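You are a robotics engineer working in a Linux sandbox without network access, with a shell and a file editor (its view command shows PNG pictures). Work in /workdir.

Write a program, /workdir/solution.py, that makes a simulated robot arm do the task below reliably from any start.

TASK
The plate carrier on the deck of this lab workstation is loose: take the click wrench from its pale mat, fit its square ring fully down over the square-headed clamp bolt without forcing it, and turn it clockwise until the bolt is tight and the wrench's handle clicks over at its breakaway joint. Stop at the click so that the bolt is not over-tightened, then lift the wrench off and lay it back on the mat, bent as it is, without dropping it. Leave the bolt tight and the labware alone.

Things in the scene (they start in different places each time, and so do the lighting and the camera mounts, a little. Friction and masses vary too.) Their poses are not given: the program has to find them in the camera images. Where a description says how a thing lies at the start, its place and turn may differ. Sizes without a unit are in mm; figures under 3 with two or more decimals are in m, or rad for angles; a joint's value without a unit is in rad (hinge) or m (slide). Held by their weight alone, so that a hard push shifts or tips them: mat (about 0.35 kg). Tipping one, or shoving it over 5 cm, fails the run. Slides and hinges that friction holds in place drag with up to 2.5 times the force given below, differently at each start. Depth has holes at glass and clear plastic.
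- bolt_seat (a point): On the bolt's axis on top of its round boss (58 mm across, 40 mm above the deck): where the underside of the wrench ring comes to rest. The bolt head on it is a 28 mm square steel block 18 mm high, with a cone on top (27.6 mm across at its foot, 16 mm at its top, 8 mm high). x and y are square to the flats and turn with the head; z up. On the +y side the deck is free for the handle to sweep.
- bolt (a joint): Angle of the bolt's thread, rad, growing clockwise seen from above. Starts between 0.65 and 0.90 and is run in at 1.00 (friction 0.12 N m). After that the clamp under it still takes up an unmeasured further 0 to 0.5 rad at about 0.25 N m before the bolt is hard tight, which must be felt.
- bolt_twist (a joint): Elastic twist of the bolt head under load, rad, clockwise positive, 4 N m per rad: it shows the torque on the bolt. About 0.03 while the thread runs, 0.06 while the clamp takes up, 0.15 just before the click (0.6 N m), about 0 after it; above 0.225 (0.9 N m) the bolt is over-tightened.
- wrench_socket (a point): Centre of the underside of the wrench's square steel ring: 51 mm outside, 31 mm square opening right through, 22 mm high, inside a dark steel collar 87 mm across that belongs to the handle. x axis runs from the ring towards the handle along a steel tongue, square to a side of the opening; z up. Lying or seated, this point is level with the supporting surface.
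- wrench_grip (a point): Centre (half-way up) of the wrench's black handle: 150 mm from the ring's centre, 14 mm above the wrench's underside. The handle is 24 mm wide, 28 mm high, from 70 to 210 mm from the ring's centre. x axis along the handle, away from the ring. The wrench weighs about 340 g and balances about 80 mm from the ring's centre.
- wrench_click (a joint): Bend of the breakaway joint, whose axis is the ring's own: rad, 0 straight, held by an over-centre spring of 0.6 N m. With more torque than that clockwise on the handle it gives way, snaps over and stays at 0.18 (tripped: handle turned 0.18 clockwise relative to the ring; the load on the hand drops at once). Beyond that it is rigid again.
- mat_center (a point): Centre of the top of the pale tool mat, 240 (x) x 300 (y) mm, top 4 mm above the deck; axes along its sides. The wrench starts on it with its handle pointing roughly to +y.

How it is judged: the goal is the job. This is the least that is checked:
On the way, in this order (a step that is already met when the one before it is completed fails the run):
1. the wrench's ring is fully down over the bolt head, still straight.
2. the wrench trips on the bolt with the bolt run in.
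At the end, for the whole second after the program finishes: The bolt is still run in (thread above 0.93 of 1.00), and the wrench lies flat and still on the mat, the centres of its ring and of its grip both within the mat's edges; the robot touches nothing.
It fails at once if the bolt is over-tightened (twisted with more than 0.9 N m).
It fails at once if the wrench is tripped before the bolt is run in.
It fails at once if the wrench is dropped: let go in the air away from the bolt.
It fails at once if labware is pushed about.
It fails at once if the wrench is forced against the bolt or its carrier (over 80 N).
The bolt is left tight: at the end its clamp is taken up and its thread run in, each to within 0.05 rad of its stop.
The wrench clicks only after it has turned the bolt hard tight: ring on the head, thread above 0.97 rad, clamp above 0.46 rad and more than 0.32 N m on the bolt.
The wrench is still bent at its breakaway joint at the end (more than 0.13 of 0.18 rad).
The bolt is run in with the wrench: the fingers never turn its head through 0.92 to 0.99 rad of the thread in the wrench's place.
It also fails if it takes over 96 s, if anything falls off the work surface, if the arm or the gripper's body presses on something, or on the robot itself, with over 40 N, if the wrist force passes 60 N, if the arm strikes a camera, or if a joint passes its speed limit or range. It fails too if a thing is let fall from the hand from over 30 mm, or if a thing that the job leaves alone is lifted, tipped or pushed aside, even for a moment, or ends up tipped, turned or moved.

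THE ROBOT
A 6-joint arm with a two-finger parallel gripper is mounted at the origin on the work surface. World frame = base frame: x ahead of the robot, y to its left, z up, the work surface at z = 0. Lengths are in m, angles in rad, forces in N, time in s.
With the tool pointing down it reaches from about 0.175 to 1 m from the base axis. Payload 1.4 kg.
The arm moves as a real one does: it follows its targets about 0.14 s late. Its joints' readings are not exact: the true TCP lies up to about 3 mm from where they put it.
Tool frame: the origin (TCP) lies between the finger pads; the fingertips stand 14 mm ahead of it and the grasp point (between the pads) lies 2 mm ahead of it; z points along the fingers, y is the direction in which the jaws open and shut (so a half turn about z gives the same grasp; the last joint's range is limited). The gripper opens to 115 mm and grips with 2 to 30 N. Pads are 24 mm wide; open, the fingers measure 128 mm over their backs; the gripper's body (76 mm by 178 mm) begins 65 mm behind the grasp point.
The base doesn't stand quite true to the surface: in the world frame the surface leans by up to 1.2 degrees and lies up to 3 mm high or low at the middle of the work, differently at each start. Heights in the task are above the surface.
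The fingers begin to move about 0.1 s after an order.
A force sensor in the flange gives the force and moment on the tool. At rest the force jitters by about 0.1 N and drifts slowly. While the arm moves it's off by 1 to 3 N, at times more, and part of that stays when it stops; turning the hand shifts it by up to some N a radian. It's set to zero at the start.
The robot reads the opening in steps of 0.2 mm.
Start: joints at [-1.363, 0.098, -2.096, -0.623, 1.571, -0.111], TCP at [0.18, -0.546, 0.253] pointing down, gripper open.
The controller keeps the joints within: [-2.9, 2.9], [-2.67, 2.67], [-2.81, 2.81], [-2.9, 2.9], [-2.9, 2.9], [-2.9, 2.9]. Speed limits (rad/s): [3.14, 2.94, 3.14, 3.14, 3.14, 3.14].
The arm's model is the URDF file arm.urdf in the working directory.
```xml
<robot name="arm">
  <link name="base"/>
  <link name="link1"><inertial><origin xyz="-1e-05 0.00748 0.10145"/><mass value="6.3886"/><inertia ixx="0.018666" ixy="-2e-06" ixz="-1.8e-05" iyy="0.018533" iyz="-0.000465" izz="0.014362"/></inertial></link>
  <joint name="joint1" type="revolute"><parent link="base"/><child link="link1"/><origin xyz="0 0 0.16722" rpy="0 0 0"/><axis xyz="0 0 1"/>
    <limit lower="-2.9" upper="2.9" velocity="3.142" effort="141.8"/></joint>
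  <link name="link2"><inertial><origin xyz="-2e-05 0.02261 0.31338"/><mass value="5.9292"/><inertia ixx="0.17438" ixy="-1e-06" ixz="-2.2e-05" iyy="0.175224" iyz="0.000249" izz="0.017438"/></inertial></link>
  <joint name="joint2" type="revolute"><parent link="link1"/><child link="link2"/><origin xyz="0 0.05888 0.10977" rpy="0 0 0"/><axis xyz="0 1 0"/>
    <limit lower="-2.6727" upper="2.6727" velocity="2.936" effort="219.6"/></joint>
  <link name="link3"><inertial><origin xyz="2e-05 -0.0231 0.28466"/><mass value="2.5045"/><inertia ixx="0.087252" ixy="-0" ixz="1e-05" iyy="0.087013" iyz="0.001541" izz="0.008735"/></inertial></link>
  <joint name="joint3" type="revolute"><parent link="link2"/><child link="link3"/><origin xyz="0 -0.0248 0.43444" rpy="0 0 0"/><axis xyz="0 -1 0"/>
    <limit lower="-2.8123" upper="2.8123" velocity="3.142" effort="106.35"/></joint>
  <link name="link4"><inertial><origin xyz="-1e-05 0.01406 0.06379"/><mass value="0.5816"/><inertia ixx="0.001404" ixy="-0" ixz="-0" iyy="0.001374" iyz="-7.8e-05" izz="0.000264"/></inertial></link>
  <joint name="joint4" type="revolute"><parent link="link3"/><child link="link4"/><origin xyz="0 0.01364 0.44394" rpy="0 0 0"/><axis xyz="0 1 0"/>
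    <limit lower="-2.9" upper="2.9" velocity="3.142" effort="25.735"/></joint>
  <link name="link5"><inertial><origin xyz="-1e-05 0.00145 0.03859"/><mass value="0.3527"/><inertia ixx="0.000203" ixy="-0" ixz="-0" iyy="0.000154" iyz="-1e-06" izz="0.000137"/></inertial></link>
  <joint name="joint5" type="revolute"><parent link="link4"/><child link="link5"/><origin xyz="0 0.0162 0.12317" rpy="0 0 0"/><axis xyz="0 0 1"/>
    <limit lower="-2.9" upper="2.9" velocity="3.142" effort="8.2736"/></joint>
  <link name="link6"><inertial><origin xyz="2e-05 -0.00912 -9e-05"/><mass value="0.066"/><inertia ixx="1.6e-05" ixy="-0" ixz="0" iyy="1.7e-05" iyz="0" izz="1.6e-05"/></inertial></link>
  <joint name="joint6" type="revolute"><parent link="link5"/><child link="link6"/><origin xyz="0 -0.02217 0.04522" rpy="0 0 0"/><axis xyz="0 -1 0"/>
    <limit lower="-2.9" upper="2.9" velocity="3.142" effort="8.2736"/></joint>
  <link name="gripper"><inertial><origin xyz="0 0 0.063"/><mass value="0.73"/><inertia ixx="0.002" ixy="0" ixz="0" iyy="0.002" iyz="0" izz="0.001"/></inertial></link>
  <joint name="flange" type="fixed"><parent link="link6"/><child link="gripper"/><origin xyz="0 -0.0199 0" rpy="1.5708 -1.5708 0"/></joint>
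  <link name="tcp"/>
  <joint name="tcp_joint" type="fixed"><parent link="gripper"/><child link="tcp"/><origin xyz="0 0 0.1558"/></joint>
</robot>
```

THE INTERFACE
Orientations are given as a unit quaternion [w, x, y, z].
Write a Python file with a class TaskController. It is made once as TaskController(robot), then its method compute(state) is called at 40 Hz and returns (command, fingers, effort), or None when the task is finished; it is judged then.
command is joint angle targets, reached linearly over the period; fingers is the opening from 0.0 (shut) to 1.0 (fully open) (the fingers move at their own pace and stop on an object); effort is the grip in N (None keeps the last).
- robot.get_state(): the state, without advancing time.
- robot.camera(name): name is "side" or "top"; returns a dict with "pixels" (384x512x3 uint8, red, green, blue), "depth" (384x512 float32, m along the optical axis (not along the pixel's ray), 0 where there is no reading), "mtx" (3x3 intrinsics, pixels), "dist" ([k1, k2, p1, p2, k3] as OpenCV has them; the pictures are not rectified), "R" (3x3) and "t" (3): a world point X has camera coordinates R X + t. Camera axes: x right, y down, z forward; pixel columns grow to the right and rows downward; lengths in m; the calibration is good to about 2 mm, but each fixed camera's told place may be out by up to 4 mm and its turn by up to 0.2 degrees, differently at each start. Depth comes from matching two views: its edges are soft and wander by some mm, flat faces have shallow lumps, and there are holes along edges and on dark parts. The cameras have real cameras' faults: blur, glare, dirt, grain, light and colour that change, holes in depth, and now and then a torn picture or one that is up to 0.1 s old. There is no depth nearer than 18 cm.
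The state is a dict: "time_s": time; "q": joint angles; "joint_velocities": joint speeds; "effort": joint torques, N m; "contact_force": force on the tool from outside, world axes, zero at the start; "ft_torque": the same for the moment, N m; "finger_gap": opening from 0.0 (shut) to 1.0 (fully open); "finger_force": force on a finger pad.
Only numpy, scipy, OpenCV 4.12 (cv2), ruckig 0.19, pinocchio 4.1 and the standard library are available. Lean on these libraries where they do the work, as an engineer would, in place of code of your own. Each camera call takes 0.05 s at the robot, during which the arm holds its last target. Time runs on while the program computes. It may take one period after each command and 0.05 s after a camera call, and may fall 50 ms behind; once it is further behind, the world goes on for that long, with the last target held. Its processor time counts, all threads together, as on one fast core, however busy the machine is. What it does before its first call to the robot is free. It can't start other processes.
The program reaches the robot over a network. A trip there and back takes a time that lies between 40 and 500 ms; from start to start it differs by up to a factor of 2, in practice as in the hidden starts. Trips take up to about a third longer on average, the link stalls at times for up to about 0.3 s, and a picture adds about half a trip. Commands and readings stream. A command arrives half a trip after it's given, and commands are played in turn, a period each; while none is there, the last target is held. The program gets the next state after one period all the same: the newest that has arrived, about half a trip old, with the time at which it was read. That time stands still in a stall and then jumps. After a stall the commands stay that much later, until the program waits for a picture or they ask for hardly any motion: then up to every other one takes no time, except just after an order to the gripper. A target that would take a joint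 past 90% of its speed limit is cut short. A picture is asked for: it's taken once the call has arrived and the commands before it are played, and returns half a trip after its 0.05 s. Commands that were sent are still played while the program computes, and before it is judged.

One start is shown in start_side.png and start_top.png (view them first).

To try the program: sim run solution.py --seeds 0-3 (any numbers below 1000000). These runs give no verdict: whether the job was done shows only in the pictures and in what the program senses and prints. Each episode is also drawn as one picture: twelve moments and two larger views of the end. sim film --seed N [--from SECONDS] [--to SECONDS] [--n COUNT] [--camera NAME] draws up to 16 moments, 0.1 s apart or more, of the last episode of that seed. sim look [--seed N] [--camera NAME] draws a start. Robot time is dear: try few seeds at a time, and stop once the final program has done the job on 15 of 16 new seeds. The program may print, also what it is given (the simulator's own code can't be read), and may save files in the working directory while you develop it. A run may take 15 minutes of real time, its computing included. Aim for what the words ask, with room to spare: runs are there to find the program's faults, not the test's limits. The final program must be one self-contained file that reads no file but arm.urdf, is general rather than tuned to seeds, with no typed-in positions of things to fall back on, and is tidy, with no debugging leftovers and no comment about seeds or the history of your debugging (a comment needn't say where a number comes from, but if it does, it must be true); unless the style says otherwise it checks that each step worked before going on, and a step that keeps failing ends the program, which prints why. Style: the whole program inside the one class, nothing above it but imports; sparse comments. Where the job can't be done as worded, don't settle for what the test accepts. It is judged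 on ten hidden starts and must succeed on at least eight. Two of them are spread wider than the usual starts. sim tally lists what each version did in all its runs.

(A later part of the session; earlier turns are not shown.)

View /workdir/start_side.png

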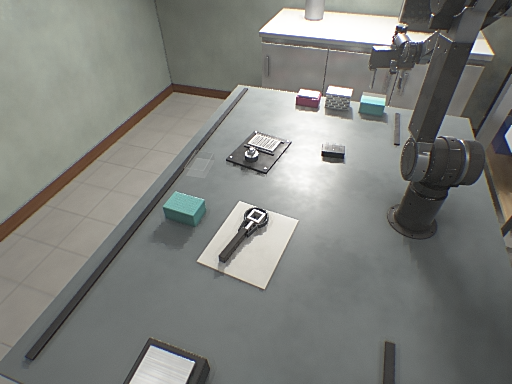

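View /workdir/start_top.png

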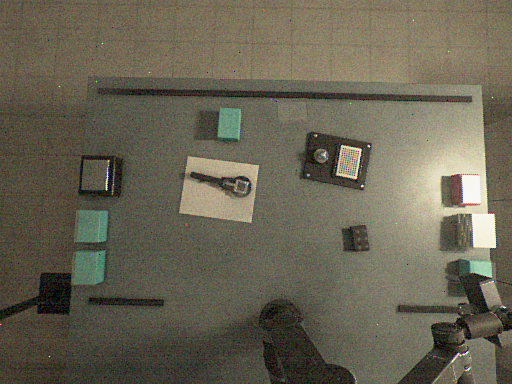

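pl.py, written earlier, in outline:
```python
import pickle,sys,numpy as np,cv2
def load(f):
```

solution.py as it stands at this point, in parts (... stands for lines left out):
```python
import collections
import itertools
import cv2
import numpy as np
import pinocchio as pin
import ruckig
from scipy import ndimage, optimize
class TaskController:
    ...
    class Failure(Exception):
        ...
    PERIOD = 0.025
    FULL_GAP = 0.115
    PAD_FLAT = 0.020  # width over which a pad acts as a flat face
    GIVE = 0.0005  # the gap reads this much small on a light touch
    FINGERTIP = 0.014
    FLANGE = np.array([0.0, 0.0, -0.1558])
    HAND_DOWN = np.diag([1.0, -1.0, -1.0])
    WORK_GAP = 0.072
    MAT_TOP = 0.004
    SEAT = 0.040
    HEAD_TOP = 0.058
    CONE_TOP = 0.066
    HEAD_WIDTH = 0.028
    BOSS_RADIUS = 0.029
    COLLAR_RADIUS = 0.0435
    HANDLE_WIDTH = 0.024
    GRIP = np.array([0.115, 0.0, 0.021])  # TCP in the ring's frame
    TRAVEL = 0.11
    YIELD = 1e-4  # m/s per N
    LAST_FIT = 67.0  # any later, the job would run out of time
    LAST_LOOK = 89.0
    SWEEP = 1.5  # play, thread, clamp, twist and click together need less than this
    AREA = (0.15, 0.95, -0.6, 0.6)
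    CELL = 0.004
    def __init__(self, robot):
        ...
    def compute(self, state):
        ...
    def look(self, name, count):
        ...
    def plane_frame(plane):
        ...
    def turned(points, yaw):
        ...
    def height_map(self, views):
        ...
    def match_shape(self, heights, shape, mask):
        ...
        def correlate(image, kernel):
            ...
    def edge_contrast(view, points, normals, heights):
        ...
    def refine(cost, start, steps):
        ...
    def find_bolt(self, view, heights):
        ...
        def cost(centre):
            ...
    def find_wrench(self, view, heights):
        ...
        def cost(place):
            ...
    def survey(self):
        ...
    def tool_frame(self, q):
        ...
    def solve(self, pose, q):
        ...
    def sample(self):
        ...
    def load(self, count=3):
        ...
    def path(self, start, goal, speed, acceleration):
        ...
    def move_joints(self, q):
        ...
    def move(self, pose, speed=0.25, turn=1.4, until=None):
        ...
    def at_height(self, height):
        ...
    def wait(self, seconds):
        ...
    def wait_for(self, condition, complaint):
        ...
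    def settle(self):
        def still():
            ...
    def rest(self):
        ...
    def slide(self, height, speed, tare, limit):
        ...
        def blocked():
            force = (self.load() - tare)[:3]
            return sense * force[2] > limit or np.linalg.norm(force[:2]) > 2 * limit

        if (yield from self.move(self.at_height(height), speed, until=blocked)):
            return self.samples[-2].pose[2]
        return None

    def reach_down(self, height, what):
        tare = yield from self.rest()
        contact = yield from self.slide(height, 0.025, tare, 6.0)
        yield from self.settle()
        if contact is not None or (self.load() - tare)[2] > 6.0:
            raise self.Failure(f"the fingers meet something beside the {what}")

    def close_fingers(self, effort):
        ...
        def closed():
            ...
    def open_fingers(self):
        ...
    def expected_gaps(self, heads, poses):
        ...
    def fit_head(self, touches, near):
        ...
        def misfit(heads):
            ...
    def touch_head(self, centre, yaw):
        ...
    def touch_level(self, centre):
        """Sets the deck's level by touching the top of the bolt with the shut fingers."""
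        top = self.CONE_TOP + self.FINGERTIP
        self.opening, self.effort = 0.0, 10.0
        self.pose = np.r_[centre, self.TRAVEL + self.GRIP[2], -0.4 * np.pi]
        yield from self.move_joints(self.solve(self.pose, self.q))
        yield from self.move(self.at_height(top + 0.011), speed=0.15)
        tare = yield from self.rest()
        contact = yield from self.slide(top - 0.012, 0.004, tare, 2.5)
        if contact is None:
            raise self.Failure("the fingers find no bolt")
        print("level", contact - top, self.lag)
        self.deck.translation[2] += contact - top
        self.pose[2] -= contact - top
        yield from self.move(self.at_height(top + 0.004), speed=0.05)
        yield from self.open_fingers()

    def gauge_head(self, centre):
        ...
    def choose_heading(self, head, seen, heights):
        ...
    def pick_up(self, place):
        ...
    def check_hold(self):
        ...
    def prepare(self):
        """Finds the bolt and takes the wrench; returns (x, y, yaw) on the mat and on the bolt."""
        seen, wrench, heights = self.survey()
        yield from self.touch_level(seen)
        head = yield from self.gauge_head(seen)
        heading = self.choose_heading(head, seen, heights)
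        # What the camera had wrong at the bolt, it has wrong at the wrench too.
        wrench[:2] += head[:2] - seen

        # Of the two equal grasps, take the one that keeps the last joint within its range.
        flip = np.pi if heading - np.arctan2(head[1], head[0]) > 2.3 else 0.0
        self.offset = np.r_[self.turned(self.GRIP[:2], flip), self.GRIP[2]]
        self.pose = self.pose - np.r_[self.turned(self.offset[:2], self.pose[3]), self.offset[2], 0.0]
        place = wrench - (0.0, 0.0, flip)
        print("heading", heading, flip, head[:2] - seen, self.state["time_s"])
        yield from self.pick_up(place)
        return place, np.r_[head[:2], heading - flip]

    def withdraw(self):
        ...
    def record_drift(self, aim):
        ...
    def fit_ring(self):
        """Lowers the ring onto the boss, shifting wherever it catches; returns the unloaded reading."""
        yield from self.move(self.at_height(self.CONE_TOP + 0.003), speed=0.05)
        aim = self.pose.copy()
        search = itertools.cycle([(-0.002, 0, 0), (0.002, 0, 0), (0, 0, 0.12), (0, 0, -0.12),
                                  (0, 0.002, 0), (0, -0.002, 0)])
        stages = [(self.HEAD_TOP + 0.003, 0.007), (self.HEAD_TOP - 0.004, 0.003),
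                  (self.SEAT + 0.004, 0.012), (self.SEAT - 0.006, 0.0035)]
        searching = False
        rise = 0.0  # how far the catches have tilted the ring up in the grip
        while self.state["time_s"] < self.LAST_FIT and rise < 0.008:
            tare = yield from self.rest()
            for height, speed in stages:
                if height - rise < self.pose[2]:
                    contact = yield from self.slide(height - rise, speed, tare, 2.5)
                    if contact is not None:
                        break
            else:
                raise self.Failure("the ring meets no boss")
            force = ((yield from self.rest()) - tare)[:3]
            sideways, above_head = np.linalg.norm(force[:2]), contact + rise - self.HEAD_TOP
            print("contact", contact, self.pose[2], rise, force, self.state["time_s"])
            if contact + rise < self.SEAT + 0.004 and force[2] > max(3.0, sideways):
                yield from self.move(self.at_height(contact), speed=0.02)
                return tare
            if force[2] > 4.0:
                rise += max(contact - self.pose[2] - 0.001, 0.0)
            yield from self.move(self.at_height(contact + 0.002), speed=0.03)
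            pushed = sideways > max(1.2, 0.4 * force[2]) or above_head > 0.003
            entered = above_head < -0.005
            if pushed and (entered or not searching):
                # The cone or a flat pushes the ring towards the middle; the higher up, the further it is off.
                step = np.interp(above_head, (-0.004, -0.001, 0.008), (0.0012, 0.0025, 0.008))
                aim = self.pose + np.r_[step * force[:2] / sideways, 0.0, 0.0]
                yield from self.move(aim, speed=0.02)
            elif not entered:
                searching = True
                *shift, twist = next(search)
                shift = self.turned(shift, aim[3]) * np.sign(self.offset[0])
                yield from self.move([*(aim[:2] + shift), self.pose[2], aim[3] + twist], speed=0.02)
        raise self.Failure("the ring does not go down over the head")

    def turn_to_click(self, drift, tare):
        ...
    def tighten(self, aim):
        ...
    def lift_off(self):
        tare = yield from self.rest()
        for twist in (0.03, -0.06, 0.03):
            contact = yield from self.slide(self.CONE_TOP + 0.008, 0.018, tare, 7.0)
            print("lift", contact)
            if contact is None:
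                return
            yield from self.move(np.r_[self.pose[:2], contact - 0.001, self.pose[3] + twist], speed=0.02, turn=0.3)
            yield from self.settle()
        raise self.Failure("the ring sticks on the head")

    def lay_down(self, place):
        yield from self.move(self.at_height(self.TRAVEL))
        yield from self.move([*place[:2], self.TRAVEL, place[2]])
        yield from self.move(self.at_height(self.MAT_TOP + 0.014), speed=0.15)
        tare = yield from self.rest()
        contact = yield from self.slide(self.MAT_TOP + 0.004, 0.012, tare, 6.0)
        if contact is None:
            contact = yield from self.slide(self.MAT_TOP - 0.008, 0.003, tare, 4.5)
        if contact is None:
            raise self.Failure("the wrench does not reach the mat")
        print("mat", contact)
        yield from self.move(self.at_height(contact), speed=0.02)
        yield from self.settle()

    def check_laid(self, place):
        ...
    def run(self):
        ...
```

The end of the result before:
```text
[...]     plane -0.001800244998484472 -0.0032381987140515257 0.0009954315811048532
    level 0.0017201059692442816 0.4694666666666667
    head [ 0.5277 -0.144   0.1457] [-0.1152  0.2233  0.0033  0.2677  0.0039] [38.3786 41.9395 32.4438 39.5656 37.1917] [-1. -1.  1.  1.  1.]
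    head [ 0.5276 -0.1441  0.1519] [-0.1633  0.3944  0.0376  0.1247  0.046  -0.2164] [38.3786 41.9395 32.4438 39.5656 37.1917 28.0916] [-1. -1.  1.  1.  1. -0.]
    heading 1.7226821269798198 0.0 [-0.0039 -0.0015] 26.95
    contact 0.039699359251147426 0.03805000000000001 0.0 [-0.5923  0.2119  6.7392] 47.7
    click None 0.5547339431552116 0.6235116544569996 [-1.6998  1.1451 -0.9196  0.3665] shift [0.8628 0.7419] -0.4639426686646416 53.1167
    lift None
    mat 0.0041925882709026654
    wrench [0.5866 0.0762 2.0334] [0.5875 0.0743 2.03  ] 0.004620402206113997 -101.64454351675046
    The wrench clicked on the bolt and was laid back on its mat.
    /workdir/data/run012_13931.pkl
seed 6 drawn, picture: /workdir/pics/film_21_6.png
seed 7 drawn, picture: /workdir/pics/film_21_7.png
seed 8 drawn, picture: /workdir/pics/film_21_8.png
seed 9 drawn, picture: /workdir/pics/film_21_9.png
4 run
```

```bash
cd /workdir; python - <<'E'
import re
s=open('solution.py').read()
def rep(a,b):
    global s
    assert s.count(a)==1,(a,s.count(a)); s=s.replace(a,b)
s=re.sub(r'\n +print\("(bolt|wrench|plane|level|head|heading|contact|click|lift|mat)",.*','',s)
rep('''        self.pose = np.r_[centre, self.TRAVEL + self.GRIP[2], -0.4 * np.pi]
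        yield from self.move_joints(self.solve(self.pose, self.q))
''','''        above = np.r_[centre, self.TRAVEL + self.GRIP[2], -0.4 * np.pi]
        yield from self.move_joints(self.solve(above, self.q))
        self.pose = above
''')
rep('''        tare = yield from self.rest()
        contact = yield from self.slide(top - 0.012, 0.004, tare, 2.5)
        if contact is None:
            raise self.Failure("the fingers find no bolt")
''','''        contact = yield from self.touch_down(top - 0.012, 2.5, "the fingers find no bolt")
''')
rep('''    def reach_down(''','''    def touch_down(self, lowest, force, complaint):
        """Creeps down until the force builds up and stays; returns the height of contact."""
        tare = yield from self.rest()
        for _ in range(4):
            contact = yield from self.slide(lowest, 0.003, tare, force)
            if contact is None:
                break
            yield from self.wait(0.2)
            if (self.load() - tare)[2] > force:
                return contact
        raise self.Failure(complaint)

    def reach_down(''')
rep('''        yield from self.move(self.at_height(self.MAT_TOP + 0.014), speed=0.15)
        tare = yield from self.rest()
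        contact = yield from self.slide(self.MAT_TOP + 0.004, 0.012, tare, 6.0)
        if contact is None:
            contact = yield from self.slide(self.MAT_TOP - 0.008, 0.003, tare, 4.5)
        if contact is None:
            raise self.Failure("the wrench does not reach the mat")
''','''        yield from self.move(self.at_height(self.MAT_TOP + 0.016), speed=0.15)
        yield from self.move(self.at_height(self.MAT_TOP + 0.006), speed=0.03)
        contact = yield from self.touch_down(self.MAT_TOP - 0.008, 4.5, "the wrench does not reach the mat")
''')
rep('''            if force[2] > 4.0:
''','''            if np.linalg.norm(force) < 1.5:
                continue
            if force[2] > 4.0:
''')
rep('''        flip = np.pi if heading - np.arctan2(head[1], head[0]) > 2.3 else 0.0
''','''        turns = np.r_[heading - np.array([0.0, self.SWEEP]) - np.arctan2(head[1], head[0]),
                      wrench[2] - np.arctan2(wrench[1], wrench[0])]
        flip = min((0.0, np.pi), key=lambda half_turn: np.abs(turns - half_turn).max())
''')
rep('''        tare = yield from self.rest()
        for twist in''','''        clear = max(self.CONE_TOP + 0.008, self.pose[2])
        tare = yield from self.rest()
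        for twist in''')
rep("self.slide(self.CONE_TOP + 0.008, 0.018","self.slide(clear, 0.018")
open('solution.py','w').write(s)
E
cat > mg.py <<'E'
from pl import *
import glob
from scipy import ndimage
from solution import TaskController as T
class R:
    def __init__(s,D): s.D=D; s.i={'top':0,'side':0}
    def get_state(s): return {'time_s':0}
    def camera(s,n): s.i[n]+=1; return s.D[n][s.i[n]-1]
for f in sorted(glob.glob('data/run003*')+glob.glob('data/run012*')):
    L=load(f); m=np.array(['turn_to' in t for t in L['tag']]); i1=np.argmax(np.array(['turn_to_click/move' in t for t in L['tag']]))
    _,u=np.unique(L['time_s'],return_index=True); u=u[m[u]]
    tau=ndimage.median_filter(L['load'][u,3],5); yaw=L['meas'][u,3]; k=np.searchsorted(u,i1)
    drop=np.array([tau[:i+1][yaw[:i+1]<yaw[i]+.07].max()-tau[i] for i in range(len(u))])
    c=T(R(pickle.load(open(f,'rb')))); b,w,H=c.survey()
    rec=[]; ms=c.match_shape
    c.match_shape=lambda *a:(rec.append(ms(*a)),rec[-1])[1]
    X,Y=np.meshgrid(.15+.004*np.arange(H[0].shape[0]),-.6+.004*np.arange(H[0].shape[1]),indexing='ij')
    h=H[0].copy(); h[np.hypot(X-b[0],Y-b[1])<.05]=.01; h[np.hypot(X-w[0]-.08*np.cos(w[2]),Y-w[1]-.08*np.sin(w[2]))<.14]=.003
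    c.robot.i['top']=0; top=c.look('top',5); rb=c.find_bolt(top,(h,H[1])); fb=rec[0][0]; rec.clear(); rw=c.find_wrench(top,(h,H[1]))
    print(f,'false drop %.2f click drop %.2f overrun %.3f'%(drop[:k-6].max(),drop[k-2:k+8].max(),yaw[k-3]-yaw.min()),'runner-up bolt %.4f wrench %.4f'%(fb,min(r[0] for r in rec)),rb,rw)
z=c.deck.translation[2]; c.deck.translation[2]+=1; print(c.deck.translation[2]-z)
E
python mg.py; cat solution.py; awk 'length>115' solution.py
```

```text
data/run003_5592.pkl false drop 0.05 click drop 0.59 overrun 0.064 runner-up bolt 0.0117 wrench 0.0096 None None
data/run003_5593.pkl false drop 0.06 click drop 0.54 overrun 0.054 runner-up bolt 0.0115 wrench 0.0094 None None
data/run003_5594.pkl false drop 0.07 click drop 0.59 overrun 0.046 runner-up bolt 0.0117 wrench 0.0090 None None
data/run003_5596.pkl false drop 0.04 click drop 0.56 overrun 0.054 runner-up bolt 0.0113 wrench 0.0094 None None
data/run012_13929.pkl false drop 0.06 click drop 0.53 overrun 0.052 runner-up bolt 0.0108 wrench 0.0088 None None
data/run012_13930.pkl false drop 0.05 click drop 0.55 overrun 0.058 runner-up bolt 0.0116 wrench 0.0095 None None
data/run012_13931.pkl false drop 0.09 click drop 0.56 overrun 0.050 runner-up bolt 0.0106 wrench 0.0094 [ 0.88294555 -0.04861729] None
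data/run012_13932.pkl false drop 0.07 click drop 0.57 overrun 0.053 runner-up bolt 0.0114 wrench 0.0092 None None
1.0
import collections
import itertools

import cv2
import numpy as np
import pinocchio as pin
import ruckig
from scipy import ndimage, optimize


class TaskController:
    """Tightens the carrier's clamp bolt with the click wrench.

    A pose is (x, y, height, yaw) in the deck's frame. It places the TCP, or, while the
    wrench is carried, the underside of its ring. Its yaw is that of the hand.
    """

    class Failure(Exception):
        pass

    Sample = collections.namedtuple("Sample", "time pose gap load")

    PERIOD = 0.025
    FULL_GAP = 0.115
    PAD_FLAT = 0.020  # width over which a pad acts as a flat face
    GIVE = 0.0005  # the gap reads this much small on a light touch
    FINGERTIP = 0.014
    FLANGE = np.array([0.0, 0.0, -0.1558])
    HAND_DOWN = np.diag([1.0, -1.0, -1.0])
    WORK_GAP = 0.072

    MAT_TOP = 0.004
    SEAT = 0.040
    HEAD_TOP = 0.058
    CONE_TOP = 0.066
    HEAD_WIDTH = 0.028
    BOSS_RADIUS = 0.029
    COLLAR_RADIUS = 0.0435
    HANDLE_WIDTH = 0.024
    GRIP = np.array([0.115, 0.0, 0.021])  # TCP in the ring's frame

    TRAVEL = 0.11
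    YIELD = 1e-4  # m/s per N
    LAST_FIT = 67.0  # any later, the job would run out of time
    LAST_LOOK = 89.0
    SWEEP = 1.5  # play, thread, clamp, twist and click together need less than this

    AREA = (0.15, 0.95, -0.6, 0.6)
    CELL = 0.004

    def __init__(self, robot):
        self.model = pin.buildModelFromUrdf("arm.urdf")
        self.data = self.model.createData()
        self.tcp = self.model.getFrameId("tcp")
        self.robot = robot
        self.state = None
        self.lag = 0.5
        self.home = None
        self.q = None
        self.pose = None
        self.deck = pin.SE3.Identity()
        self.offset = np.zeros(3)
        self.opening = self.FULL_GAP
        self.effort = 2.0
        self.samples = collections.deque(maxlen=40)
        self.job = self.run()

    def compute(self, state):
        self.state = state
        if self.q is None:
            self.home = self.q = np.array(state["q"])
        if self.pose is not None and (not self.samples or state["time_s"] > self.samples[-1].time):
            self.samples.append(self.sample())
        try:
            next(self.job)
        except StopIteration:
            return None
        except self.Failure as failure:
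            print(f"Stopped at {state['time_s']:.1f} s: {failure}")
            return None
        return self.q.copy(), self.opening / self.FULL_GAP, self.effort

    # Vision

    def look(self, name, count):
        """Median of several pictures, with the camera and its points put in the deck's frame."""
        start = self.robot.get_state()["time_s"]
        shots = [self.robot.camera(name) for _ in range(count)]
        # A picture takes a little longer than a round trip of the link.
        self.lag = min((self.robot.get_state()["time_s"] - start) / count, 0.8) + 0.1
        view = {key: np.array(shots[0][key]) for key in ("mtx", "dist", "R", "t")}
        grey = np.median([cv2.cvtColor(s["pixels"], cv2.COLOR_RGB2GRAY) for s in shots], axis=0)
        view["spline"] = ndimage.spline_filter(grey)
        depths = np.sort([s["depth"] for s in shots], axis=0)
        middle = count - 1 - (depths > 0).sum(axis=0) // 2
        depth = np.take_along_axis(depths, middle[None], axis=0)[0]

        v, u = np.nonzero(depth)
        rays = cv2.undistortPoints(np.c_[u, v].astype(np.float32), view["mtx"], view["dist"])[:, 0]
        points = (np.c_[rays, np.ones(len(rays))] * depth[v, u, None] - view["t"]) @ view["R"]
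        x0, x1, y0, y1 = self.AREA
        points = points[np.all((points > (x0, y0, -0.05)) & (points < (x1, y1, 0.15)), axis=1)]
        basis = np.c_[points[:, :2], np.ones(len(points))]
        plane = np.zeros(3)
        for band in (0.025, 0.012, 0.007, 0.005, 0.005):
            near = np.abs(points[:, 2] - basis @ plane) < band
            plane = np.linalg.lstsq(basis[near], points[near, 2], rcond=None)[0]

        deck = self.plane_frame(plane)
        view["plane"] = plane
        view["points"] = (points - deck.translation) @ deck.rotation
        view["t"] = view["t"] + view["R"] @ deck.translation
        view["R"] = view["R"] @ deck.rotation
        return view

    @staticmethod
    def plane_frame(plane):
        lean = pin.Quaternion.FromTwoVectors(np.array([0.0, 0.0, 1.0]), np.r_[-plane[:2], 1.0])
        return pin.SE3(lean.matrix(), np.array([0.0, 0.0, plane[2]]))

    @staticmethod
    def turned(points, yaw):
        c, s = np.cos(yaw), np.sin(yaw)
        return np.asarray(points) @ np.array([[c, s], [-s, c]])

    def height_map(self, views):
        x0, x1, y0, y1 = self.AREA
        x, y, z = np.vstack([view["points"] for view in views]).T
        bins = np.arange(x0, x1 + 1e-6, self.CELL), np.arange(y0, y1 + 1e-6, self.CELL)
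        count, total = (cv2.GaussianBlur(np.histogram2d(x, y, bins, weights=w)[0], (0, 0), 0.7)
                        for w in (None, z))
        return total / np.maximum(count, 1e-6), (count > 0.1).astype(float)

    def match_shape(self, heights, shape, mask):
        """RMS misfit and place of the best match of a height template; holes count as 12 mm off."""
        height, seen = heights
        shape = cv2.GaussianBlur(shape, (0, 0), 1.0)
        mask = mask / mask.sum()

        def correlate(image, kernel):
            return cv2.filter2D(image, -1, kernel, borderType=cv2.BORDER_CONSTANT)

        hole = 0.012 ** 2
        error = (hole + correlate(seen * (height ** 2 - hole), mask)
                 - 2 * correlate(seen * height, mask * shape) + correlate(seen, mask * shape ** 2))
        cell = np.array(np.unravel_index(error.argmin(), error.shape))
        return np.sqrt(error.min()), self.AREA[::2] + (cell + 0.5) * self.CELL

    @staticmethod
    def edge_contrast(view, points, normals, heights):
        """Mean brightness just outside an outline less that just inside it."""
        rvec = cv2.Rodrigues(view["R"])[0]
        sides = np.vstack([np.c_[points + d * normals, heights] for d in (0.0025, -0.0025)])
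        pixels = cv2.projectPoints(sides, rvec, view["t"], view["mtx"], view["dist"])[0][:, 0]
        grey = ndimage.map_coordinates(view["spline"], pixels.T[::-1], prefilter=False, mode="nearest")
        outside, inside = grey.reshape(2, -1).mean(axis=1)
        return outside - inside

    @staticmethod
    def refine(cost, start, steps):
        grid = start + steps * np.array(list(itertools.product(range(-2, 3), repeat=len(steps))))
        start = min(grid, key=cost)
        simplex = np.vstack([start, start + np.diag(steps) / 2])
        fit = optimize.minimize(cost, start, method="Nelder-Mead",
                                options={"initial_simplex": simplex, "xatol": 1e-4, "fatol": 0.01})
        return fit.x, fit.fun

    def find_bolt(self, view, heights):
        radius = np.hypot(*np.mgrid[-13:14, -13:14]) * self.CELL
        shape = np.select([radius < 0.011, radius < 0.016, radius < self.BOSS_RADIUS],
                          [self.CONE_TOP, self.HEAD_TOP, self.SEAT], 0.010)
        misfit, rough = self.match_shape(heights, shape, radius < 0.052)
        normals = np.array([self.turned((1, 0), a) for a in np.arange(48) * np.pi / 24])

        def cost(centre):
            return self.edge_contrast(view, centre + self.BOSS_RADIUS * normals, normals,
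                                      np.full(len(normals), self.SEAT))

        centre, contrast = self.refine(cost, rough, np.array([0.003, 0.003]))
        if misfit < 0.011 and contrast < -10 and np.linalg.norm(centre - rough) < 0.012:
            return centre
        return None

    def find_wrench(self, view, heights):
        cells = np.moveaxis(np.mgrid[-38:39, -38:39], 0, -1) * self.CELL
        matches = []
        for yaw in np.arange(0.0, np.pi, 0.07):
            u, v = np.moveaxis(self.turned(cells, -yaw) + (0.08, 0.0), -1, 0)
            radius = np.hypot(u, v)
            handle = (u > 0.07) & (u < 0.21) & (np.abs(v) < self.HANDLE_WIDTH / 2)
            head = (radius < self.COLLAR_RADIUS) | ((u > 0) & (u < 0.07) & (np.abs(v) < 0.035 - u / 4))
            shape = self.MAT_TOP + np.select([handle, head], [0.028, 0.014])
            mask = (radius < 0.06) | ((u > 0) & (u < 0.225) & (np.abs(v) < 0.035))
            misfit, middle = self.match_shape(heights, shape, mask)
            matches.append((misfit, *(middle - self.turned((0.08, 0.0), yaw)), yaw))
        misfit, *rough = min(matches)

        arc = np.array([self.turned((1, 0), a) for a in np.linspace(1.2, 2 * np.pi - 1.2, 36)])
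        sides = [(x, s * self.HANDLE_WIDTH / 2) for s in (1, -1) for x in np.linspace(0.1, 0.2, 18)]
        end = [(0.21, y) for y in np.linspace(-0.007, 0.007, 8)]
        outline = np.vstack([self.COLLAR_RADIUS * arc, sides, end])
        normals = np.vstack([arc, [(0, 1)] * 18, [(0, -1)] * 18, [(1, 0)] * 8])
        tops = np.r_[[0.022] * 36, [0.028] * 44]
        eye = (-view["R"].T @ view["t"])[:2]

        def cost(place):
            points, out = place[:2] + self.turned(outline, place[2]), self.turned(normals, place[2])
            # The silhouette follows the top edge on the far side and the foot on the near side.
            far = np.sum((points - eye) * out, axis=1) > 0
            return -self.edge_contrast(view, points, out, self.MAT_TOP + tops * far)

        place, contrast = self.refine(cost, np.array(rough), np.array([0.003, 0.003, 0.025]))
        if misfit < 0.008 and contrast < -15 and np.linalg.norm(place[:2] - rough[:2]) < 0.02:
            return place
        return None

    def survey(self):
        for _ in range(3):
            top, side = self.look("top", 5), self.look("side", 3)
            heights = self.height_map([top, side])
            bolt, wrench = self.find_bolt(top, heights), self.find_wrench(top, heights)
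            if bolt is not None and wrench is not None:
                break
        else:
            raise self.Failure(f"the cameras do not show the {'bolt' if bolt is None else 'wrench'}")
        plane = (top["plane"] + side["plane"]) / 2
        # The cameras give the lean well, but the level only roughly; it is found by touch later.
        level = plane @ np.r_[(bolt + wrench[:2]) / 2, 1.0]
        plane[2] -= level
        self.deck = self.plane_frame(plane)
        return bolt, wrench, heights

    # Motion

    def tool_frame(self, q):
        pin.framesForwardKinematics(self.model, self.data, np.asarray(q))
        return self.data.oMf[self.tcp].copy()

    def solve(self, pose, q):
        heading = pin.rpy.rpyToMatrix(0.0, 0.0, pose[3])
        goal = self.deck * pin.SE3(heading @ self.HAND_DOWN, pose[:3] + heading @ self.offset)
        for _ in range(60):
            error = pin.log(self.tool_frame(q).actInv(goal)).vector
            if np.linalg.norm(error) < 1e-6 and np.all(np.abs(q) < self.model.upperPositionLimit - 0.03):
                return q
            step = np.linalg.solve(pin.computeFrameJacobian(self.model, self.data, q, self.tcp), error)
            q = q + step / max(1.0, np.abs(step).max() / 0.2)
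        raise self.Failure(f"pose {np.round(pose, 3)} is out of reach")

    def sample(self):
        """Measured pose and finger gap, and the load: force, then torque about the posed point's vertical."""
        tool = self.deck.actInv(self.tool_frame(self.state["q"]))
        heading = tool.rotation @ self.HAND_DOWN
        yaw = np.arctan2(heading[1, 0], heading[0, 0])
        yaw = self.pose[3] + (yaw - self.pose[3] + np.pi) % (2 * np.pi) - np.pi
        point = tool.translation - heading @ self.offset
        force = self.state["contact_force"] @ self.deck.rotation
        moment = self.state["ft_torque"] @ self.deck.rotation
        # The sideways force is read from the moment, which is far quieter than the force reading.
        lever = point + (0.0, 0.0, (self.HEAD_TOP - self.SEAT) / 2) - tool.act(self.FLANGE)
        torque = moment @ lever / lever[2]
        return self.Sample(self.state["time_s"], np.r_[point, yaw],
                           self.state["finger_gap"] * self.FULL_GAP, np.r_[force, torque])

    def load(self, count=3):
        return np.mean([sample.load for sample in list(self.samples)[-count:]], axis=0)

    def path(self, start, goal, speed, acceleration):
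        request, trajectory = ruckig.InputParameter(len(start)), ruckig.Trajectory(len(start))
        request.current_position, request.target_position = list(start), list(goal)
        request.max_velocity, request.max_acceleration = list(speed), list(acceleration)
        request.max_jerk = [8 * a for a in acceleration]
        request.synchronization = ruckig.Synchronization.Phase
        ruckig.Ruckig(len(start)).calculate(request, trajectory)
        for t in np.arange(0.0, trajectory.duration, self.PERIOD) + self.PERIOD:
            yield np.array(trajectory.at_time(min(t, trajectory.duration))[0])

    def move_joints(self, q):
        for self.q in self.path(self.q, q, [1.2] * 6, [2.5] * 6):
            yield

    def move(self, pose, speed=0.25, turn=1.4, until=None):
        """Straight move; returns True if it was cut short because until() held."""
        for self.pose in self.path(self.pose, pose, [speed] * 3 + [turn], [0.7] * 3 + [4.0]):
            self.q = self.solve(self.pose, self.q)
            yield
            if until and until():
                return True
        return False

    def at_height(self, height):
        return np.r_[self.pose[:2], height, self.pose[3]]

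    def wait(self, seconds):
        for _ in range(round(seconds / self.PERIOD)):
            yield

    def wait_for(self, condition, complaint):
        for _ in range(round(4.0 / self.PERIOD)):
            yield
            if condition():
                return
        raise self.Failure(complaint)

    def settle(self):
        def still():
            return (np.abs(self.state["q"] - self.q).max() < 0.008
                    and np.abs(self.state["joint_velocities"]).max() < 0.012)

        yield from self.wait(self.lag)
        yield from self.wait_for(still, "the arm does not reach its target")
< truncated lines 321-356 >
...or (self.load() - tare)[2] > 6.0:
            raise self.Failure(f"the fingers meet something beside the {what}")

    def close_fingers(self, effort):
        self.opening, self.effort = 0.0, effort

        def closed():
            gaps = [sample.gap for sample in list(self.samples)[-5:]]
            return np.ptp(gaps) < 0.0003 and (self.state["finger_force"] > 0.7 * effort or gaps[-1] < 0.002)

        yield from self.wait_for(closed, "the fingers do not close")
        return self.samples[-1]

    def open_fingers(self):
        self.opening = self.WORK_GAP
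        yield from self.wait_for(lambda: self.samples[-1].gap > self.WORK_GAP - 0.01, "the fingers do not open")

    # Feeling the bolt head, which is too small in the pictures to show how it is turned

    def expected_gaps(self, heads, poses):
        """Gap at which the first pad meets the head, for each head (x, y, yaw) and hand pose."""
        heads = np.atleast_2d(heads)[:, None]
        dx, dy = np.moveaxis(heads[..., :2] - poses[:, :2], -1, 0)
        c, s = np.cos(poses[:, 3]), np.sin(poses[:, 3])
        aside, ahead = c * dx + s * dy, c * dy - s * dx
        skew = (heads[..., 2] - poses[:, 3]) % (np.pi / 2) + 1e-9
        half = self.HEAD_WIDTH / 2
        corner = half * (np.cos(skew) - np.sin(skew))
        reaches = []
        for side in (1, -1):
            # A corner beyond the pad's width leaves the pad's edge to meet a flat.
            x = np.clip(corner, -self.PAD_FLAT / 2 - side * aside, self.PAD_FLAT / 2 - side * aside)
            reaches.append(side * ahead + np.minimum((half + x * np.sin(skew)) / np.cos(skew),
                                                     (half - x * np.cos(skew)) / np.sin(skew)))
        return 2 * np.maximum(*reaches) - self.GIVE, reaches[0] - reaches[1]

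    def fit_head(self, touches, near):
        poses, gaps, sides = (np.array(column) for column in zip(*touches))

        def misfit(heads):
            expected, lead = self.expected_gaps(heads, poses)
            return np.hstack([expected - gaps, np.minimum(sides * lead, 0.0)])

        grid = np.mgrid[-0.01:0.01:21j, -0.01:0.01:21j, 0:1.52:30j].reshape(3, -1).T + np.r_[near, 0.0]
        starts = grid[np.argsort(np.sum(misfit(grid) ** 2, axis=1))[:6]]
        fits = [optimize.least_squares(lambda head: 1000 * misfit(head)[0], start, x_scale=[1, 1, 50], max_nfev=15)
                for start in starts]
        fit = min(fits, key=lambda f: f.cost)
        return fit.x, np.abs(fit.fun).max() / 1000

    def touch_head(self, centre, yaw):
        """Returns the hand's pose, the gap, and which pad touched (0 if both did)."""
        yield from self.move([*centre, self.pose[2], yaw], speed=0.03)
        yield from self.wait(0.2)
        touch = yield from self.close_fingers(2.0)
        if not self.HEAD_WIDTH - 0.003 < touch.gap < self.WORK_GAP - 0.004:
            raise self.Failure(f"the fingers find no bolt head (gap {1000 * touch.gap:.0f} mm)")
        free = [sample.load for sample in self.samples if sample.gap > touch.gap + 0.002][-3:]
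        push = self.turned((self.load() - np.mean(free, axis=0))[:2], -yaw)[1] if free else 0.0
        yield from self.open_fingers()
        return touch.pose, touch.gap, np.sign(push) * (abs(push) > 2.0)

    def touch_level(self, centre):
        """Sets the deck's level by touching the top of the bolt with the shut fingers."""
        top = self.CONE_TOP + self.FINGERTIP
        self.opening, self.effort = 0.0, 10.0
        above = np.r_[centre, self.TRAVEL + self.GRIP[2], -0.4 * np.pi]
        yield from self.move_joints(self.solve(above, self.q))
        self.pose = above
        yield from self.move(self.at_height(top + 0.011), speed=0.15)
        contact = yield from self.touch_down(top - 0.012, 2.5, "the fingers find no bolt")
        self.deck.translation[2] += contact - top
        self.pose[2] -= contact - top
        yield from self.move(self.at_height(top + 0.004), speed=0.05)
        yield from self.open_fingers()

    def gauge_head(self, centre):
        """Closes the fingers on the head from several directions, too lightly to turn it."""
        yield from self.reach_down(self.SEAT + self.FINGERTIP + 0.006, "bolt head")
        touches = []
        for yaw in self.pose[3] + np.arange(5) * np.pi / 5:
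            touches.append((yield from self.touch_head(centre, yaw)))
            _, gap, side = touches[-1]
            centre = centre + self.turned((0.0, side * max(gap - 1.3 * self.HEAD_WIDTH, 0.0) / 2), yaw)
        head, _ = self.fit_head(touches, centre)
        for attempt in range(4):
            square = head[2] % (np.pi / 2) - np.pi / 2 * (attempt % 2)
            touches.append((yield from self.touch_head(head[:2], square)))
            head, misfit = self.fit_head(touches, centre)
            if touches[-1][1] < self.HEAD_WIDTH + 0.0015 and misfit < 0.002:
                yield from self.move(self.at_height(self.TRAVEL + self.GRIP[2]))
                return head
        raise self.Failure("the bolt head does not gauge as a square")

    # The job

    def choose_heading(self, head, seen, heights):
        """Handle direction that fits the head and sweeps over free deck on the +y side."""
        height, known = heights
        tall = self.AREA[::2] + (np.argwhere((height > self.SEAT) & (known > 0)) + 0.5) * self.CELL - seen
        tall = tall[(np.hypot(*tall.T) > 0.06) & (np.hypot(*tall.T) < 0.225)]
        bearings = np.arctan2(tall[:, 1], tall[:, 0])
        middle = np.pi / 2 + self.SWEEP / 2 - 0.1
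        headings = head[2] % (np.pi / 2) + np.pi / 2 * np.arange(3)
        for heading in sorted(headings, key=lambda h: abs(h - middle))[:2]:
            if np.sum((heading + 0.15 - bearings) % (2 * np.pi) < self.SWEEP + 0.2) < 6:
                return heading
        raise self.Failure("the handle has no room to sweep")

    def pick_up(self, place):
        yield from self.move([*place[:2], self.TRAVEL, place[2]])
        yield from self.move(self.at_height(0.03))
        yield from self.reach_down(self.MAT_TOP, "handle")
        yield from self.close_fingers(6.0)
        yield from self.close_fingers(30.0)
        self.check_hold()
        yield from self.move(self.at_height(self.TRAVEL), speed=0.15)

    def check_hold(self):
        gap = self.samples[-1].gap
        if abs(gap - self.HANDLE_WIDTH) > 0.003:
            raise self.Failure(f"the handle is not square in the fingers (gap {1000 * gap:.0f} mm)")

    def prepare(self):
        """Finds the bolt and takes the wrench; returns (x, y, yaw) on the mat and on the bolt."""
        seen, wrench, heights = self.survey()
        yield from self.touch_level(seen)
        head = yield from self.gauge_head(seen)
        heading = self.choose_heading(head, seen, heights)
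        # What the camera had wrong at the bolt, it has wrong at the wrench too.
        wrench[:2] += head[:2] - seen

        # Of the two equal grasps, take the one that keeps the last joint within its range.
        turns = np.r_[heading - np.array([0.0, self.SWEEP]) - np.arctan2(head[1], head[0]),
                      wrench[2] - np.arctan2(wrench[1], wrench[0])]
        flip = min((0.0, np.pi), key=lambda half_turn: np.abs(turns - half_turn).max())
        self.offset = np.r_[self.turned(self.GRIP[:2], flip), self.GRIP[2]]
        self.pose = self.pose - np.r_[self.turned(self.offset[:2], self.pose[3]), self.offset[2], 0.0]
        place = wrench - (0.0, 0.0, flip)
        yield from self.pick_up(place)
        return place, np.r_[head[:2], heading - flip]

    def withdraw(self):
        """Lets go and, time allowing, clears the cameras' view."""
        if self.pose is not None:
            yield from self.open_fingers()
            yield from self.move(self.at_height(self.TRAVEL + 0.05))
            if self.state["time_s"] < self.LAST_LOOK:
                yield from self.move_joints(self.home)
            yield from self.settle()
        self.pose, self.offset = None, np.zeros(3)

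    def record_drift(self, aim):
        """Sweeps the wrench in the air and returns the unloaded reading as a function of yaw."""
        yield from self.move([*aim[:2], self.TRAVEL, aim[2] - self.SWEEP])
        yield from self.move(self.at_height(self.CONE_TOP + 0.02))
        yield from self.settle()
        self.check_hold()
        samples = []
        for _ in itertools.chain(self.move(np.r_[self.pose[:3], aim[2]], turn=0.8), self.settle()):
            samples.append(self.samples[-1])
            yield
        fit = np.polynomial.polynomial.polyfit([s.pose[3] for s in samples], [s.load for s in samples], 3)
        return lambda yaw: np.polynomial.polynomial.polyval(yaw, fit)

    def fit_ring(self):
        """Lowers the ring onto the boss, shifting wherever it catches; returns the unloaded reading."""
        yield from self.move(self.at_height(self.CONE_TOP + 0.003), speed=0.05)
        aim = self.pose.copy()
        search = itertools.cycle([(-0.002, 0, 0), (0.002, 0, 0), (0, 0, 0.12), (0, 0, -0.12),
                                  (0, 0.002, 0), (0, -0.002, 0)])
        stages = [(self.HEAD_TOP + 0.003, 0.007), (self.HEAD_TOP - 0.004, 0.003),
                  (self.SEAT + 0.004, 0.012), (self.SEAT - 0.006, 0.0035)]
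        searching = False
        rise = 0.0  # how far the catches have tilted the ring up in the grip
        while self.state["time_s"] < self.LAST_FIT and rise < 0.008:
            tare = yield from self.rest()
            for height, speed in stages:
                if height - rise < self.pose[2]:
                    contact = yield from self.slide(height - rise, speed, tare, 2.5)
                    if contact is not None:
                        break
            else:
                raise self.Failure("the ring meets no boss")
            force = ((yield from self.rest()) - tare)[:3]
            sideways, above_head = np.linalg.norm(force[:2]), contact + rise - self.HEAD_TOP
            if contact + rise < self.SEAT + 0.004 and force[2] > max(3.0, sideways):
                yield from self.move(self.at_height(contact), speed=0.02)
                return tare
            if np.linalg.norm(force) < 1.5:
                continue
            if force[2] > 4.0:
                rise += max(contact - self.pose[2] - 0.001, 0.0)
            yield from self.move(self.at_height(contact + 0.002), speed=0.03)
            pushed = sideways > max(1.2, 0.4 * force[2]) or above_head > 0.003
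            entered = above_head < -0.005
            if pushed and (entered or not searching):
                # The cone or a flat pushes the ring towards the middle; the higher up, the further it is off.
                step = np.interp(above_head, (-0.004, -0.001, 0.008), (0.0012, 0.0025, 0.008))
                aim = self.pose + np.r_[step * force[:2] / sideways, 0.0, 0.0]
                yield from self.move(aim, speed=0.02)
            elif not entered:
                searching = True
                *shift, twist = next(search)
                shift = self.turned(shift, aim[3]) * np.sign(self.offset[0])
                yield from self.move([*(aim[:2] + shift), self.pose[2], aim[3] + twist], speed=0.02)
        raise self.Failure("the ring does not go down over the head")

    def turn_to_click(self, drift, tare):
        """Turns slowly, yielding to side loads and keeping the ring down, until the torque drops."""
        start, shift, trace = self.pose.copy(), np.zeros(3), []
        problem = "the wrench does not click within its sweep"
        for pose in self.path(start, start - (0, 0, 0, self.SWEEP), [0.12] * 4, [1.0] * 4):
            recent = list(self.samples)[-5:]
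            yaw = recent[2].pose[3]
            load = np.median([sample.load for sample in recent], axis=0) - tare - drift(yaw)
            trace.append((yaw, load[3]))
            peak = max(torque for angle, torque in trace if angle < yaw + 0.07)
            if peak > 0.38 and load[3] < peak - 0.25:
                problem = None
                break
            if load[3] > 0.82:
                problem = "the wrench does not click at its set torque"
                break
            excess = load[:3] - (0.0, 0.0, 1.5)
            excess -= np.clip(excess, -1.0, 1.0)
            shift = np.clip(shift + self.YIELD * self.PERIOD * excess, -0.003, 0.003)
            self.pose = pose + np.r_[shift, 0.0]
            self.q = self.solve(self.pose, self.q)
            yield
        # Back into the middle of the ring's play, so that it lifts off freely.
        yield from self.move(np.r_[self.pose[:3], yaw + 0.08], turn=0.3)
        if problem:
            raise self.Failure(problem)

    def tighten(self, aim):
        drift = yield from self.record_drift(aim)
        tare = yield from self.fit_ring()
        yield from self.turn_to_click(drift, tare - drift(self.pose[3]))

    def lift_off(self):
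        clear = max(self.CONE_TOP + 0.008, self.pose[2])
        tare = yield from self.rest()
        for twist in (0.03, -0.06, 0.03):
            contact = yield from self.slide(clear, 0.018, tare, 7.0)
            if contact is None:
                return
            yield from self.move(np.r_[self.pose[:2], contact - 0.001, self.pose[3] + twist], speed=0.02, turn=0.3)
            yield from self.settle()
        raise self.Failure("the ring sticks on the head")

    def lay_down(self, place):
        yield from self.move(self.at_height(self.TRAVEL))
        yield from self.move([*place[:2], self.TRAVEL, place[2]])
        yield from self.move(self.at_height(self.MAT_TOP + 0.016), speed=0.15)
        yield from self.move(self.at_height(self.MAT_TOP + 0.006), speed=0.03)
        contact = yield from self.touch_down(self.MAT_TOP - 0.008, 4.5, "the wrench does not reach the mat")
        yield from self.move(self.at_height(contact), speed=0.02)
        yield from self.settle()

    def check_laid(self, place):
        top = self.look("top", 3)
        wrench = self.find_wrench(top, self.height_map([top]))
        if wrench is None or np.linalg.norm(wrench[:2] - place[:2]) > 0.025:
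            raise self.Failure("the wrench is not seen back in its place on the mat")

    def run(self):
        for attempt in range(2):
            try:
                place, aim = yield from self.prepare()
                break
            except self.Failure as failure:
                yield from self.withdraw()
                if attempt:
                    raise
                print(f"Starting again: {failure}")

        problem = None
        try:
            yield from self.tighten(aim)
        except self.Failure as failure:
            problem = failure
        yield from self.lift_off()
        yield from self.lay_down(place)
        yield from self.withdraw()
        if problem:
            raise problem
        if self.state["time_s"] < self.LAST_LOOK:
            self.check_laid(place)
        print("The wrench clicked on the bolt and was laid back on its mat.")
```

```bash
cd /workdir; python - <<'E'
s=open('solution.py').read()
def rep(a,b):
    global s
    assert s.count(a)==1,(a,s.count(a)); s=s.replace(a,b)
rep("misfit < 0.011 and","misfit < 0.009 and")
rep('''        if problem:
            raise self.Failure(problem)
''','''        if problem:
            raise self.Failure(problem)
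        print(f"Clicked at {peak:.2f} N m after turning {start[3] - yaw:.2f} rad.")
''')
rep('''"The wrench clicked on the bolt and was laid back on its mat."''','''"The wrench is laid back on its mat."''')
rep('''        fits = [optimize.least_squares(lambda head: 1000 * misfit(head)[0], start, x_scale=[1, 1, 50], max_nfev=15)
''','''        fits = [optimize.least_squares(lambda head: 1000 * misfit(head)[0], start,
                                       x_scale=[1, 1, 50], max_nfev=15)
''')
rep('''        level = plane @ np.r_[(bolt + wrench[:2]) / 2, 1.0]
        plane[2] -= level
''','''        plane[2] = -plane[:2] @ (bolt + wrench[:2]) / 2
''')
open('solution.py','w').write(s)
import numpy as np
from solution import TaskController as T
c=T(None); r=np.random.default_rng(0); bad=0
for i in range(6000):
    a=r.uniform(-1,1,4); d=r.normal(size=4)*10.**r.integers(-17,0,4)*r.integers(0,2,4)
    try:
        v=r.choice([.02,.03,.25]); P=list(c.path(a,a+d,[v]*3+[1.4],[.7]*3+[4.]))
        assert np.abs((P[-1] if P else a)-a-d).max()<1e-6
    except Exception as e: bad+=1; print(d,repr(e)[:80])
print('bad',bad)
E
sim run solution.py --seeds 100-103
```

```text
bad 0
seed 100: ran (80.03 s, 0.98 s of it while the program computed)
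  peaks (forces smoothed over 0.04 s; joint_speed as a share of its limit): {'wrist_N': 16.45, 'joint_speed': 0.44}
  printed:
    Clicked at 0.57 N m after turning 0.86 rad.
    The wrench is laid back on its mat.
seed 101: ran (76.07 s, 0.91 s of it while the program computed)
  peaks (forces smoothed over 0.04 s; joint_speed as a share of its limit): {'wrist_N': 28.77, 'joint_speed': 0.44}
  printed:
    Clicked at 0.66 N m after turning 0.56 rad.
    The wrench is laid back on its mat.
seed 102: ran (76.93 s, 0.92 s of it while the program computed)
  peaks (forces smoothed over 0.04 s; joint_speed as a share of its limit): {'wrist_N': 15.49, 'joint_speed': 0.44}
  printed:
    Clicked at 0.62 N m after turning 0.85 rad.
    The wrench is laid back on its mat.
seed 103: ran (76.84 s, 0.96 s of it while the program computed)
  peaks (forces smoothed over 0.04 s; joint_speed as a share of its limit): {'wrist_N': 13.42, 'joint_speed': 0.62}
  printed:
    Clicked at 0.56 N m after turning 1.12 rad.
    The wrench is laid back on its mat.
seed 100 drawn, picture: /workdir/pics/film_25_100.png
seed 101 drawn, picture: /workdir/pics/film_25_101.png
seed 102 drawn, picture: /workdir/pics/film_25_102.png
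seed 103 drawn, picture: /workdir/pics/film_25_103.png
4 run
```

View /workdir/pics/film_25_101.png

```bash
cd /workdir; sim tally; sim film --seed 101 --from 48 --to 62 --n 12 --camera side
```

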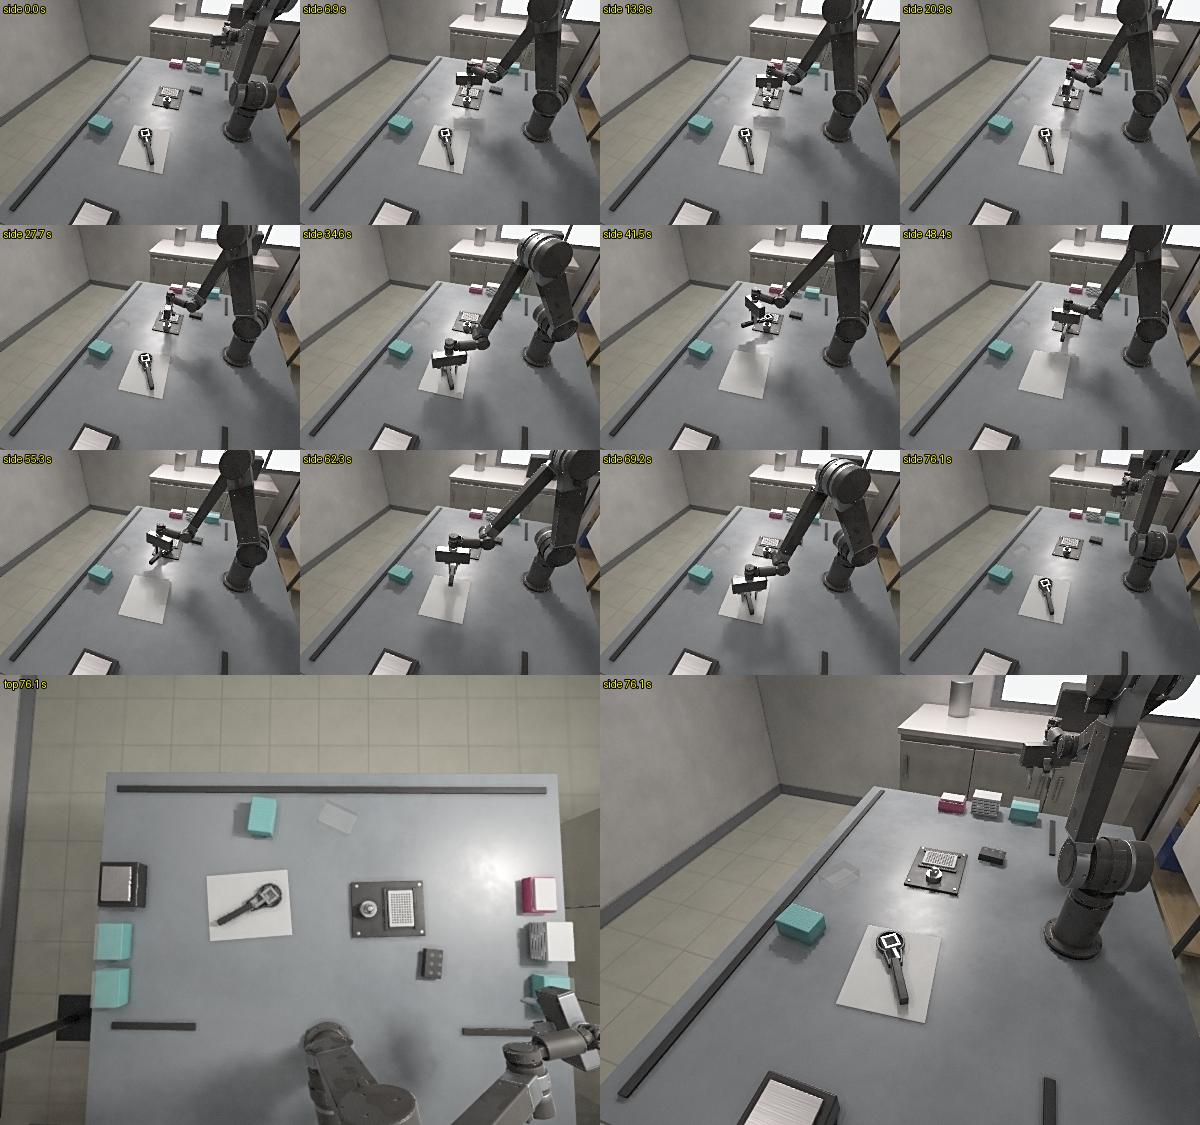

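```text
version 1, cap.py: 4 runs, on seeds 0-3; peak wrist force 0 N, highest fall 0 mm, largest shift of a thing to be left alone 0 mm
version 2, t.py: 1 runs, on seeds 0; peak wrist force 20 N, highest fall 0 mm, largest shift of a thing to be left alone 0 mm
version 3, t.py: 2 runs, on seeds 0-1; peak wrist force 12 N, highest fall 0 mm, largest shift of a thing to be left alone 0 mm
version 4, t.py: 4 runs, on seeds 2-5; peak wrist force 18 N, highest fall 0 mm, largest shift of a thing to be left alone 0 mm
version 5, t.py: 3 runs, on seeds 3-5; peak wrist force 21 N, highest fall 8 mm, largest shift of a thing to be left alone 0 mm
version 6, t.py: 2 runs, on seeds 3-4; peak wrist force 20 N, highest fall 0 mm, largest shift of a thing to be left alone 0 mm
version 7, t.py: 1 runs, on seeds 3; peak wrist force 20 N, highest fall 1 mm, largest shift of a thing to be left alone 0 mm
version 8, t.py: 4 runs, on seeds 6-9; peak wrist force 24 N, highest fall 0 mm, largest shift of a thing to be left alone 0 mm
version 9, solution.py as it stands: 4 runs, on seeds 100-103; peak wrist force 29 N, highest fall 0 mm, largest shift of a thing to be left alone 0 mm
picture: /workdir/pics/part_0_101.png
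```

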